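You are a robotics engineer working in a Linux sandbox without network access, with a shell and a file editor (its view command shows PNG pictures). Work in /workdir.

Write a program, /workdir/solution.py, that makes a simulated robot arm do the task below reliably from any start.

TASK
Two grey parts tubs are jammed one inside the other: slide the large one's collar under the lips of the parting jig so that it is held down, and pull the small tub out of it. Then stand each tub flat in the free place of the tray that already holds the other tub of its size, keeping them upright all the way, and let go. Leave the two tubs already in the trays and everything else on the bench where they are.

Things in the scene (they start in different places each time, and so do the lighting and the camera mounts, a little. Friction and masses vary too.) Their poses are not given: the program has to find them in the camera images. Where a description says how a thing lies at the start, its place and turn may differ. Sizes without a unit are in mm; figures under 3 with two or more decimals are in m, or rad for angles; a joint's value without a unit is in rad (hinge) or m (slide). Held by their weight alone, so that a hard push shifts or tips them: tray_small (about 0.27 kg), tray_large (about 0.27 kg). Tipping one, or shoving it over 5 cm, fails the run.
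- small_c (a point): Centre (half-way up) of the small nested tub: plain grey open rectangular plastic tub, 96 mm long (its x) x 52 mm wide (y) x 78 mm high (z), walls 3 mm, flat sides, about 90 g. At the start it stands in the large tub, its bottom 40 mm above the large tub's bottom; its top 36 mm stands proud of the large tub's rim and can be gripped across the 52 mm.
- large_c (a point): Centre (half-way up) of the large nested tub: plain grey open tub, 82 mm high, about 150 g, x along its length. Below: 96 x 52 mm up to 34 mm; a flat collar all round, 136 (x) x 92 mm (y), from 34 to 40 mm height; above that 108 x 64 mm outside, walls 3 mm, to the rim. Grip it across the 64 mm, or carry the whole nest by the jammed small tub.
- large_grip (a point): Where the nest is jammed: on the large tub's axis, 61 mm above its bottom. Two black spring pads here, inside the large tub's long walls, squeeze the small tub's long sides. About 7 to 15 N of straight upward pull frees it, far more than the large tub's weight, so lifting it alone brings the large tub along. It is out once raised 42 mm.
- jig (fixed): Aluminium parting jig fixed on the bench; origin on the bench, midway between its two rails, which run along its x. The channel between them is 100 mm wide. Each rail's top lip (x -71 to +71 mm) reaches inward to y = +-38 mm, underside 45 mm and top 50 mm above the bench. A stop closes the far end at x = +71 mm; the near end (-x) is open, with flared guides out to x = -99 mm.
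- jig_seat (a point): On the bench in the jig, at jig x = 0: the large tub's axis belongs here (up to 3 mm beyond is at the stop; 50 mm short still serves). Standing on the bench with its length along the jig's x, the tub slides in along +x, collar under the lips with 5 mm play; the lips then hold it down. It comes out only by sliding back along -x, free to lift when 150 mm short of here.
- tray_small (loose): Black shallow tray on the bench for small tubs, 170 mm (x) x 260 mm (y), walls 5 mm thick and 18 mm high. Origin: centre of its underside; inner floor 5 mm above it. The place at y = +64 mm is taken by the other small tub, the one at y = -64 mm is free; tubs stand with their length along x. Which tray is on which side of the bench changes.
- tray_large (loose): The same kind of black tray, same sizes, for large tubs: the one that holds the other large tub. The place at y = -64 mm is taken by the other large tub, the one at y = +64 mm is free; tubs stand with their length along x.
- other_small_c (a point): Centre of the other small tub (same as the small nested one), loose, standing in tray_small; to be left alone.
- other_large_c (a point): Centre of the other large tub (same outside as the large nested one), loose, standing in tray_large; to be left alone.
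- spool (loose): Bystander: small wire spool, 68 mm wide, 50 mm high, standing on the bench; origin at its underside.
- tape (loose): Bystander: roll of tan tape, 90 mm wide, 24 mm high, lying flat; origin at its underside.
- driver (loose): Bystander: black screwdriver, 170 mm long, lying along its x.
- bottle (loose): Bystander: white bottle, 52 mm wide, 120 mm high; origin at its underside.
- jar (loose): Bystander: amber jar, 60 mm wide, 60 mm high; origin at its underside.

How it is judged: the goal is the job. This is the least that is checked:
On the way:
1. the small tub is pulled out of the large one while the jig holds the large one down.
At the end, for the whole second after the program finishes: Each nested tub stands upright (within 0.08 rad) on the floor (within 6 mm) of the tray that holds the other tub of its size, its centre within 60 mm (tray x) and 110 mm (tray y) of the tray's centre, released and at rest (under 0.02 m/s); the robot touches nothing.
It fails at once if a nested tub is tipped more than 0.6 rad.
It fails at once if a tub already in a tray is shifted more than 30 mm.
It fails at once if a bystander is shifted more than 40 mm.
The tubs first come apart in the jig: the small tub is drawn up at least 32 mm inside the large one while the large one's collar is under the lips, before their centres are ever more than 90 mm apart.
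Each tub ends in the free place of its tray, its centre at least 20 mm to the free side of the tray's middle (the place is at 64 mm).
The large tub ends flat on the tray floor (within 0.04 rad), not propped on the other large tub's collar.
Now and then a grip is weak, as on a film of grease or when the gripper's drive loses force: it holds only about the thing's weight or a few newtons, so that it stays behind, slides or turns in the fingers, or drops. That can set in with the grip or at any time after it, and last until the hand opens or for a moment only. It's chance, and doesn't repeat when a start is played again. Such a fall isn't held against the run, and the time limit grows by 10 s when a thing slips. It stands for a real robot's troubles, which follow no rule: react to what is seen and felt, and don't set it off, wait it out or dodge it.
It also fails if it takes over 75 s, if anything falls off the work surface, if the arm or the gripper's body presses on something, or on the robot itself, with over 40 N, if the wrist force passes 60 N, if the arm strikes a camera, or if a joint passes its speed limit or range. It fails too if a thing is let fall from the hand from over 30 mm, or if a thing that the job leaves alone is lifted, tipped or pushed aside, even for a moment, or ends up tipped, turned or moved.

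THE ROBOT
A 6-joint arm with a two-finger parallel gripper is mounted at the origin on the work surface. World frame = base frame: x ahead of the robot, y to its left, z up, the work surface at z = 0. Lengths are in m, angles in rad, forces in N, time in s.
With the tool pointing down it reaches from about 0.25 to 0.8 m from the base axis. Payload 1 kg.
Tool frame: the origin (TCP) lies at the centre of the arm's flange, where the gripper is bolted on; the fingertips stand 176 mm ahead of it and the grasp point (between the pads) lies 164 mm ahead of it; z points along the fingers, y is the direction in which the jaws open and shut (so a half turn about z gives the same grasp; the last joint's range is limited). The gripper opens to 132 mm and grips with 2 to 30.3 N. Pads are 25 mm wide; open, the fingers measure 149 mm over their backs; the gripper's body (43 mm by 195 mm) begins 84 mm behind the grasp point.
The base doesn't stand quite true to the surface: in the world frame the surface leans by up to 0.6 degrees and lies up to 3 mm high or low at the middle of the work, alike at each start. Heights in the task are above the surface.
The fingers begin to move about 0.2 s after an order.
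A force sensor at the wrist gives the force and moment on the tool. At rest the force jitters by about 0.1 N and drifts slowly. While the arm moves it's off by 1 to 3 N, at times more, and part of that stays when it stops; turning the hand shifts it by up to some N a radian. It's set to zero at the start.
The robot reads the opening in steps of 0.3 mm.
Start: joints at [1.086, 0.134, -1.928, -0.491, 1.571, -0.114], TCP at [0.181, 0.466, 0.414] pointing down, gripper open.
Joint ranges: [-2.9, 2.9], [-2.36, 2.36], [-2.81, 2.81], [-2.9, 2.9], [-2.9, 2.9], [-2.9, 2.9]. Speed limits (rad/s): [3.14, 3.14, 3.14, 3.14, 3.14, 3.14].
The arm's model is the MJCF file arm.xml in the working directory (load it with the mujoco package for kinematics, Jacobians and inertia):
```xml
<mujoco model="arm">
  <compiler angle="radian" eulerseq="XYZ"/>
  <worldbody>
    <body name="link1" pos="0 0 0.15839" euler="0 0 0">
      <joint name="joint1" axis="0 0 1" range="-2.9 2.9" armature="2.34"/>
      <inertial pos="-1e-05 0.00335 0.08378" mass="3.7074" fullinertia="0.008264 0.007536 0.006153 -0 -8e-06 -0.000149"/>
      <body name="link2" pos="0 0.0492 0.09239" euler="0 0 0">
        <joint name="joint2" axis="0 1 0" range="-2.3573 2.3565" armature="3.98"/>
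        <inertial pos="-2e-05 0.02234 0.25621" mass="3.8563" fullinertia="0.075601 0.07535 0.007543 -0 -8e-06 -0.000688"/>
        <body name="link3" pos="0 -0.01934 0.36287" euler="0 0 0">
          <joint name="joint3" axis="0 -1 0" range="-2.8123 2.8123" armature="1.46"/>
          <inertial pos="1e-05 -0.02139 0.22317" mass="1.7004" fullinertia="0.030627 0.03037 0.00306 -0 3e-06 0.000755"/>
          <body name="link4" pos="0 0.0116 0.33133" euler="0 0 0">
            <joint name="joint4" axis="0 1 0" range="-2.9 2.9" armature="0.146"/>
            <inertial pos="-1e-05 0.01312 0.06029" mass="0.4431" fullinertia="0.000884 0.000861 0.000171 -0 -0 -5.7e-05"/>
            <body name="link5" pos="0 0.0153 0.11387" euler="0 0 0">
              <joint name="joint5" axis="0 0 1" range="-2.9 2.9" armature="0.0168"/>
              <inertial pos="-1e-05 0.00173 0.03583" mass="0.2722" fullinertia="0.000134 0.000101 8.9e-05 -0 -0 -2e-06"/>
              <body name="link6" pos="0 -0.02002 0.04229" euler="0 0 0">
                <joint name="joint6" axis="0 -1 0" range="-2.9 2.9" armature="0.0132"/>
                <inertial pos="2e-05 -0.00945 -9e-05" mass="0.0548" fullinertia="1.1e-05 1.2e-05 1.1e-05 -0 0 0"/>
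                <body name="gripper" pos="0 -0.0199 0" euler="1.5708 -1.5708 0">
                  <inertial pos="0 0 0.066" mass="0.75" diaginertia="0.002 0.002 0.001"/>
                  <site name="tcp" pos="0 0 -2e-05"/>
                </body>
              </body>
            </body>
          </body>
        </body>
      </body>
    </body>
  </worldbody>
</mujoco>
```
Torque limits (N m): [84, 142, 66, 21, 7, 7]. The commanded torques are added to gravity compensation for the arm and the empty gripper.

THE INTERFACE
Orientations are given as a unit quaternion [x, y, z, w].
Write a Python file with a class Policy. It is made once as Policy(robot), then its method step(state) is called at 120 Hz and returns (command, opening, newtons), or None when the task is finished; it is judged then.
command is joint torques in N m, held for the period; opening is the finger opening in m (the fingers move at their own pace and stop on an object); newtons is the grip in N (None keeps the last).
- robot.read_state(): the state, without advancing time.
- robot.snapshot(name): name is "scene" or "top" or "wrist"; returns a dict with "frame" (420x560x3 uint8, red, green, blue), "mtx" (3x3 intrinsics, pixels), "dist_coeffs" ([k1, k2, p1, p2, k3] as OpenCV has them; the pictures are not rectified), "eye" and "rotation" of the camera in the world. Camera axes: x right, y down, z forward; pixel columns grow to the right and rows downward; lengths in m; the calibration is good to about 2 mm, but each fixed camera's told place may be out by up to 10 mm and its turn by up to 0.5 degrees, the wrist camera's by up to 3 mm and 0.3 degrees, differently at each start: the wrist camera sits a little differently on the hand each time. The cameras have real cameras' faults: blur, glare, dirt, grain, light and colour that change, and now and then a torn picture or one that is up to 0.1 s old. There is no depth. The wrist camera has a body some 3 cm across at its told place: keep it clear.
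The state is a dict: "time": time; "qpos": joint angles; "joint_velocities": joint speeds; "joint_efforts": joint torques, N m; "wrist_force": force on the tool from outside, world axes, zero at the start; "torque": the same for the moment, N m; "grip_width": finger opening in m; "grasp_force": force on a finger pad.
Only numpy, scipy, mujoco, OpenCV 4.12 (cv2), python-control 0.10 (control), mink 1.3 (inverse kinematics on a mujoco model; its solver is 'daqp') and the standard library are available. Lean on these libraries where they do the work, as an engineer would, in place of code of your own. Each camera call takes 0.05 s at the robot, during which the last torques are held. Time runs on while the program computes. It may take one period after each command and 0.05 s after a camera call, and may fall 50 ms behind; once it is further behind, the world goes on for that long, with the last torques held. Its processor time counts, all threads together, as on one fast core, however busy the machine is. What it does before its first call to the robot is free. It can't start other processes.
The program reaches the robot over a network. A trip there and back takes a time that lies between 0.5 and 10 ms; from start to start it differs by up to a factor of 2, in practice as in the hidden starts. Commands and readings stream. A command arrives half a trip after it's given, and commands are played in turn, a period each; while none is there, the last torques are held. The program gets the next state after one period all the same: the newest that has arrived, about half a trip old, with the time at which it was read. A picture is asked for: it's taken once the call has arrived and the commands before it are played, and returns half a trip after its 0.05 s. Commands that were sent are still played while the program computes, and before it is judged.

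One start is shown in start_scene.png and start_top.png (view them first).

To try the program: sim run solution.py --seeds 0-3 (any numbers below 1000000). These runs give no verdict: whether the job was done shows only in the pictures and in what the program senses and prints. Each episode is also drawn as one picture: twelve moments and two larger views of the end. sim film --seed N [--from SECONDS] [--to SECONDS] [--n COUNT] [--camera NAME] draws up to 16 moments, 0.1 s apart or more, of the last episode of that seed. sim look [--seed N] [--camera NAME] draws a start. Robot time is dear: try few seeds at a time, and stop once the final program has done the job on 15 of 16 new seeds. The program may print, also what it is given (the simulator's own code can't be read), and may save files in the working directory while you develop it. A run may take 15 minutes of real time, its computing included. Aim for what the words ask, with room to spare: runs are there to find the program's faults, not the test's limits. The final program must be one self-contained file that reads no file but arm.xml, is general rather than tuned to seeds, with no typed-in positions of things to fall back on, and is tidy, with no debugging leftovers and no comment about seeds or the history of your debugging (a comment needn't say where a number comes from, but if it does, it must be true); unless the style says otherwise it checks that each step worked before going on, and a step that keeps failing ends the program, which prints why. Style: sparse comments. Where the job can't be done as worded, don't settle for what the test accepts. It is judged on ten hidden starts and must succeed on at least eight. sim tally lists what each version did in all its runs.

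View /workdir/start_scene.png

View /workdir/start_top.png

```bash
cd /workdir; ls -la; cat arm.xml; sim --help; sim run --help; sim look --help; sim film --help; nproc; python -V
```

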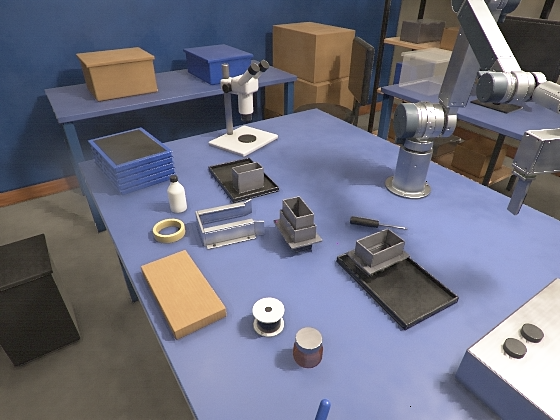

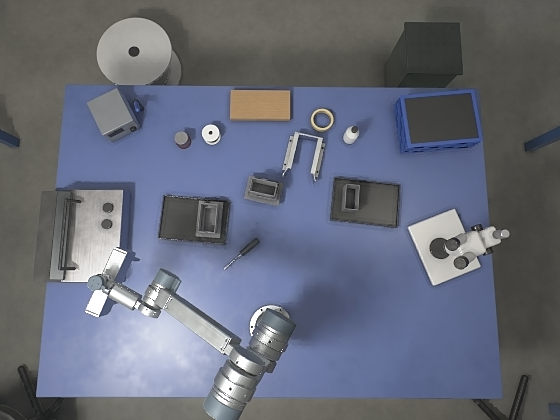

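```text
total 584
drwxr-xr-x  3 agent agent   4096 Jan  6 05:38 .
drwxr-xr-x 23 root  root    4096 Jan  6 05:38 ..
-rw-r--r--  1 agent agent   2075 Jan  1  1970 arm.xml
drwxr-xr-x  2 agent agent   4096 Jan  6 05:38 pics
-rw-r--r--  1 agent agent 341411 Jan  1  1970 start_scene.png
-rw-r--r--  1 agent agent 236693 Jan  1  1970 start_top.png
<mujoco model="arm">
  <compiler angle="radian" eulerseq="XYZ"/>
  <worldbody>
    <body name="link1" pos="0 0 0.15839" euler="0 0 0">
      <joint name="joint1" axis="0 0 1" range="-2.9 2.9" armature="2.34"/>
      <inertial pos="-1e-05 0.00335 0.08378" mass="3.7074" fullinertia="0.008264 0.007536 0.006153 -0 -8e-06 -0.000149"/>
      <body name="link2" pos="0 0.0492 0.09239" euler="0 0 0">
        <joint name="joint2" axis="0 1 0" range="-2.3573 2.3565" armature="3.98"/>
        <inertial pos="-2e-05 0.02234 0.25621" mass="3.8563" fullinertia="0.075601 0.07535 0.007543 -0 -8e-06 -0.000688"/>
        <body name="link3" pos="0 -0.01934 0.36287" euler="0 0 0">
          <joint name="joint3" axis="0 -1 0" range="-2.8123 2.8123" armature="1.46"/>
          <inertial pos="1e-05 -0.02139 0.22317" mass="1.7004" fullinertia="0.030627 0.03037 0.00306 -0 3e-06 0.000755"/>
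          <body name="link4" pos="0 0.0116 0.33133" euler="0 0 0">
            <joint name="joint4" axis="0 1 0" range="-2.9 2.9" armature="0.146"/>
            <inertial pos="-1e-05 0.01312 0.06029" mass="0.4431" fullinertia="0.000884 0.000861 0.000171 -0 -0 -5.7e-05"/>
            <body name="link5" pos="0 0.0153 0.11387" euler="0 0 0">
              <joint name="joint5" axis="0 0 1" range="-2.9 2.9" armature="0.0168"/>
              <inertial pos="-1e-05 0.00173 0.03583" mass="0.2722" fullinertia="0.000134 0.000101 8.9e-05 -0 -0 -2e-06"/>
              <body name="link6" pos="0 -0.02002 0.04229" euler="0 0 0">
                <joint name="joint6" axis="0 -1 0" range="-2.9 2.9" armature="0.0132"/>
                <inertial pos="2e-05 -0.00945 -9e-05" mass="0.0548" fullinertia="1.1e-05 1.2e-05 1.1e-05 -0 0 0"/>
                <body name="gripper" pos="0 -0.0199 0" euler="1.5708 -1.5708 0">
                  <inertial pos="0 0 0.066" mass="0.75" diaginertia="0.002 0.002 0.001"/>
                  <site name="tcp" pos="0 0 -2e-05"/>
                </body>
              </body>
            </body>
          </body>
        </body>
      </body>
    </body>
  </worldbody>
</mujoco>usage: sim [-h] {run,look,film,tally} ...

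positional arguments:
  {run,look,film,tally}

options:
  -h, --help            show this help message and exit
usage: sim run [-h] [--seeds SEEDS] [--film] program

positional arguments:
  program

options:
  -h, --help     show this help message and exit
  --seeds SEEDS
  --film
usage: sim look [-h] [--seed SEED] [--camera CAMERA]

options:
  -h, --help       show this help message and exit
  --seed SEED
  --camera CAMERA
usage: sim film [-h] [--seed SEED] [--from START] [--to STOP] [--n N]
                [--camera CAMERA]

options:
  -h, --help       show this help message and exit
  --seed SEED
  --from START
  --to STOP
  --n N
  --camera CAMERA
4
Python 3.13.15
```

```bash
cd /workdir; for s in 1 2 3 4 5 6; do sim look --seed $s --camera top; done; sim look --seed 1 --camera wrist; sim look --seed 1; ls pics; sim tally; pip list 2>/dev/null
```

```text
picture: /workdir/pics/look_1.png
picture: /workdir/pics/look_2.png
picture: /workdir/pics/look_3.png
picture: /workdir/pics/look_4.png
picture: /workdir/pics/look_5.png
picture: /workdir/pics/look_6.png
picture: /workdir/pics/look_7.png
picture: /workdir/pics/look_8.png
look_1.png
look_2.png
look_3.png
look_4.png
look_5.png
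look_6.png
look_7.png
look_8.png
no runs yet
```

```bash
cd /workdir; python -c "
import cv2,numpy as np
im=[cv2.imread(f'pics/look_{i}.png') for i in range(1,9)]
print([i.shape for i in im])
cv2.imwrite('m.png',np.vstack([np.hstack(im[0:3]),np.hstack(im[3:6])]))
"
```

View /workdir/m.png

View /workdir/pics/look_7.png

View /workdir/pics/look_8.png

```text
[(420, 560, 3), (420, 560, 3), (420, 560, 3), (420, 560, 3), (420, 560, 3), (420, 560, 3), (420, 560, 3), (420, 560, 3)]
```

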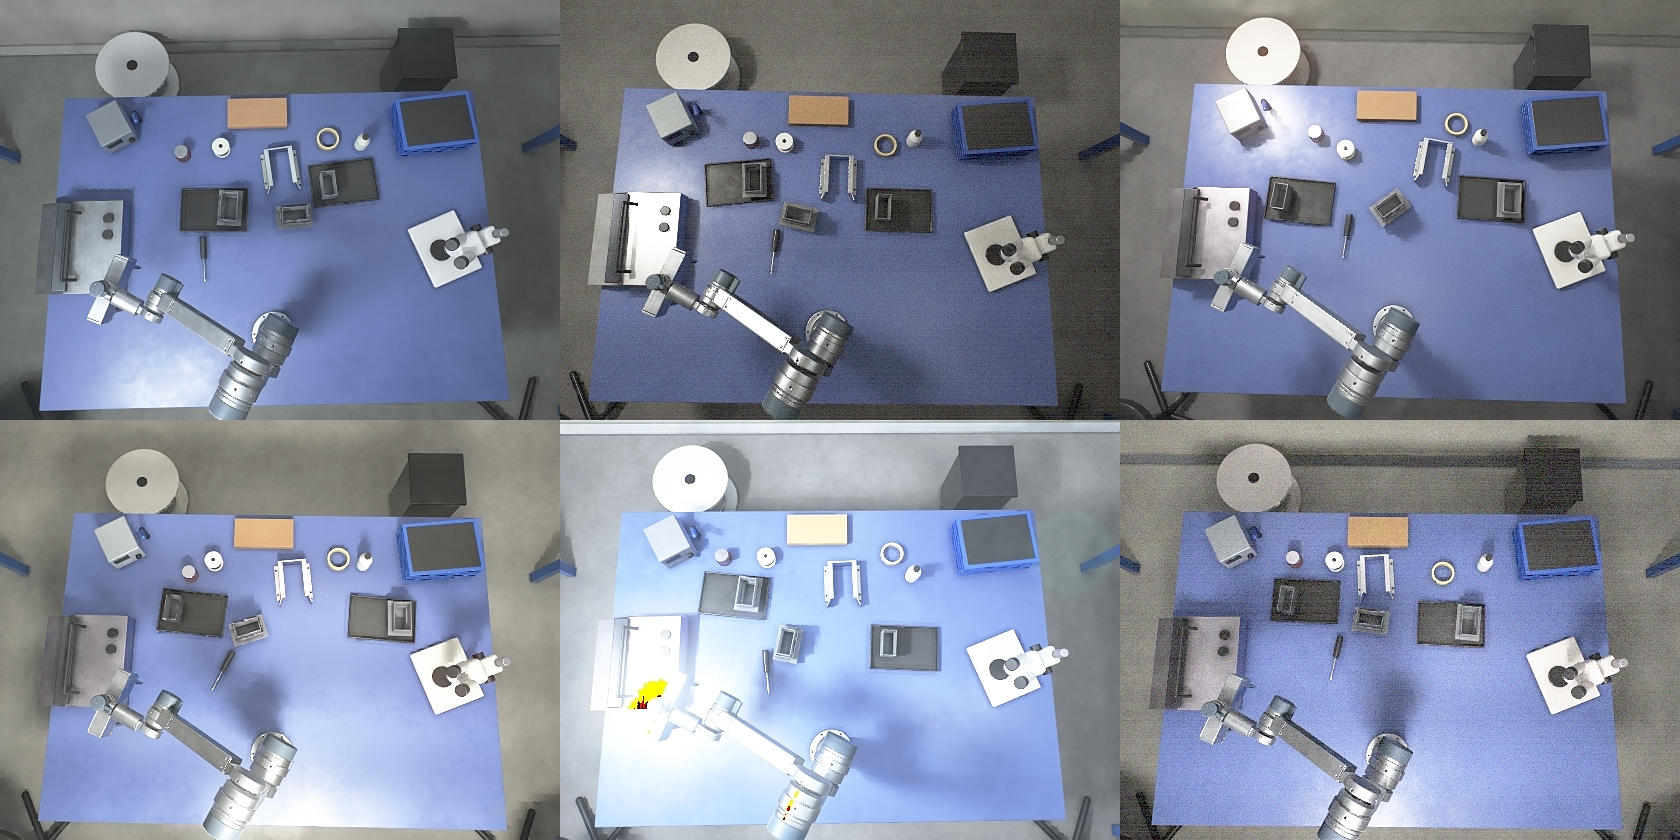

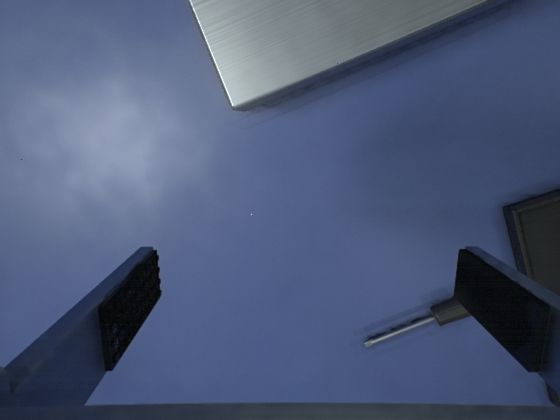

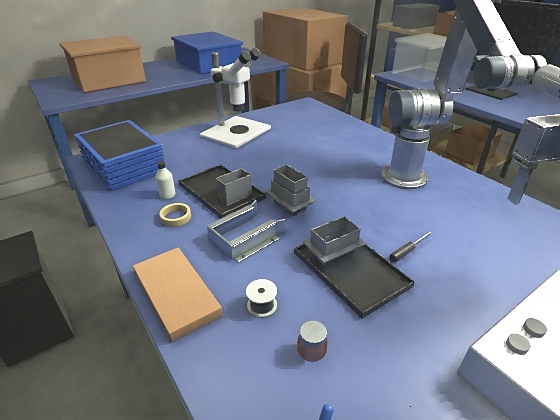

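```bash
mkdir -p /workdir/dev/data; cd /workdir; cat > dev/probe.py <<'E'
import numpy as np, mujoco, pickle, time, os
from scipy.spatial.transform import Rotation as Rot
DT=1/120
class Policy:
    def __init__(s,robot):
        s.r=robot; s.m=mujoco.MjModel.from_xml_path('arm.xml'); s.d=mujoco.MjData(s.m)
        s.m.opt.gravity[:]=0
        s.g=s.main(); s.I=np.zeros(6); s.log=[]; s.pics=[]; s.open=0.132
    def fk(s,q):
        s.d.qpos[:]=q; mujoco.mj_kinematics(s.m,s.d); mujoco.mj_comPos(s.m,s.d)
        return s.d.site_xpos[0].copy(), s.d.site_xmat[0].reshape(3,3).copy()
    def ik(s,p,R,q):
        q=q.copy();J=np.zeros((6,6))
        for i in range(50):
            a,B=s.fk(q); e=np.r_[p-a,Rot.from_matrix(R@B.T).as_rotvec()]
            mujoco.mj_jacSite(s.m,s.d,J[:3],J[3:],0)
            dq=np.linalg.solve(J,e); q+=dq*min(1,0.3/np.abs(dq).max().clip(1e-9))
        return q
    def ctl(s,q,v,a):
        st=s.st; s.d.qpos[:]=st['qpos']; s.d.qvel[:]=v; mujoco.mj_forward(s.m,s.d)
        M=np.zeros((6,6)); mujoco.mj_fullM(s.m,M,s.d.qM) if hasattr(s.d,'qM') else None
        e=q-st['qpos']; ed=v-st['joint_velocities']; w=22
        s.I+=M@(e*w*w*4*DT)
        t=M@(a+w*w*e+1.7*w*ed)+s.d.qfrc_bias+s.I
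        s.log.append(np.r_[st['time'],q,v,a,st['qpos'],st['joint_velocities'],t,st['joint_efforts'],st['wrist_force'],st['torque'],st['grip_width'],st['grasp_force']])
        return t,s.open,20
    def mv(s,q1,T):
        q0=s.q;n=int(T/DT)
        for i in range(n):
            u=(i+1)/n; yield s.ctl(q0+(q1-q0)*(10*u**3-15*u**4+6*u**5),(q1-q0)*30*u*u*(1-u)**2/T,(q1-q0)*60*u*(1-u)*(1-2*u)/T/T)
        s.q=q1
        for i in range(50): yield s.ctl(q1,np.zeros(6),np.zeros(6))
    def snap(s,n):
        p=s.r.snapshot(n); p['name']=n;p['q']=np.array(s.st['qpos']);p['T']=s.fk(p['q']);s.pics.append(p)
    def main(s):
        s.q=np.array(s.st['qpos']); print(s.st, s.fk(s.q), mujoco.__version__)
        for n in('top','scene','wrist'): s.snap(n); yield s.ctl(s.q,np.zeros(6),np.zeros(6))
        R0=s.fk(s.q)[1]
        for (x,y,z,yaw,o) in[(.42,0,.5,0,.132),(.42,0,.36,0,.132),(.52,-.08,.34,0,.132),(.42,0,.36,1.57,.08),(.45,.25,.34,0,.052),(.45,-.28,.34,0,0.132)]:
            R=Rot.from_euler('z',yaw).as_matrix()@np.diag([-1,1,-1.]) if R0[0,0]<0 else Rot.from_euler('z',yaw).as_matrix()@np.diag([1,-1,-1.])
            q=s.ik(np.array([x,y,z]),R,s.q); print(q); s.open=o
            yield from s.mv(q,max(1.0,np.abs(q-s.q).max()*1.1))
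            s.snap('wrist')
            for i in range(20): yield s.ctl(s.q,np.zeros(6),np.zeros(6))
        pickle.dump((s.pics,np.array(s.log)),open('dev/data/probe.pkl','wb'))
    def step(s,st):
        s.st=st; return next(s.g,None)
E
python -c "
import mujoco;print(mujoco.__version__, mujoco.mj_fullM.__doc__)
import matplotlib"; 
```

```text
3.10.0 mj_fullM(m: mujoco._structs.MjModel, d: mujoco._structs.MjData, dst: typing.Annotated[numpy.typing.NDArray[numpy.float64], "[m, n]", "flags.writeable", "flags.c_contiguous"]) -> None

Convert sparse inertia matrix into full (i.e. dense) matrix.
```

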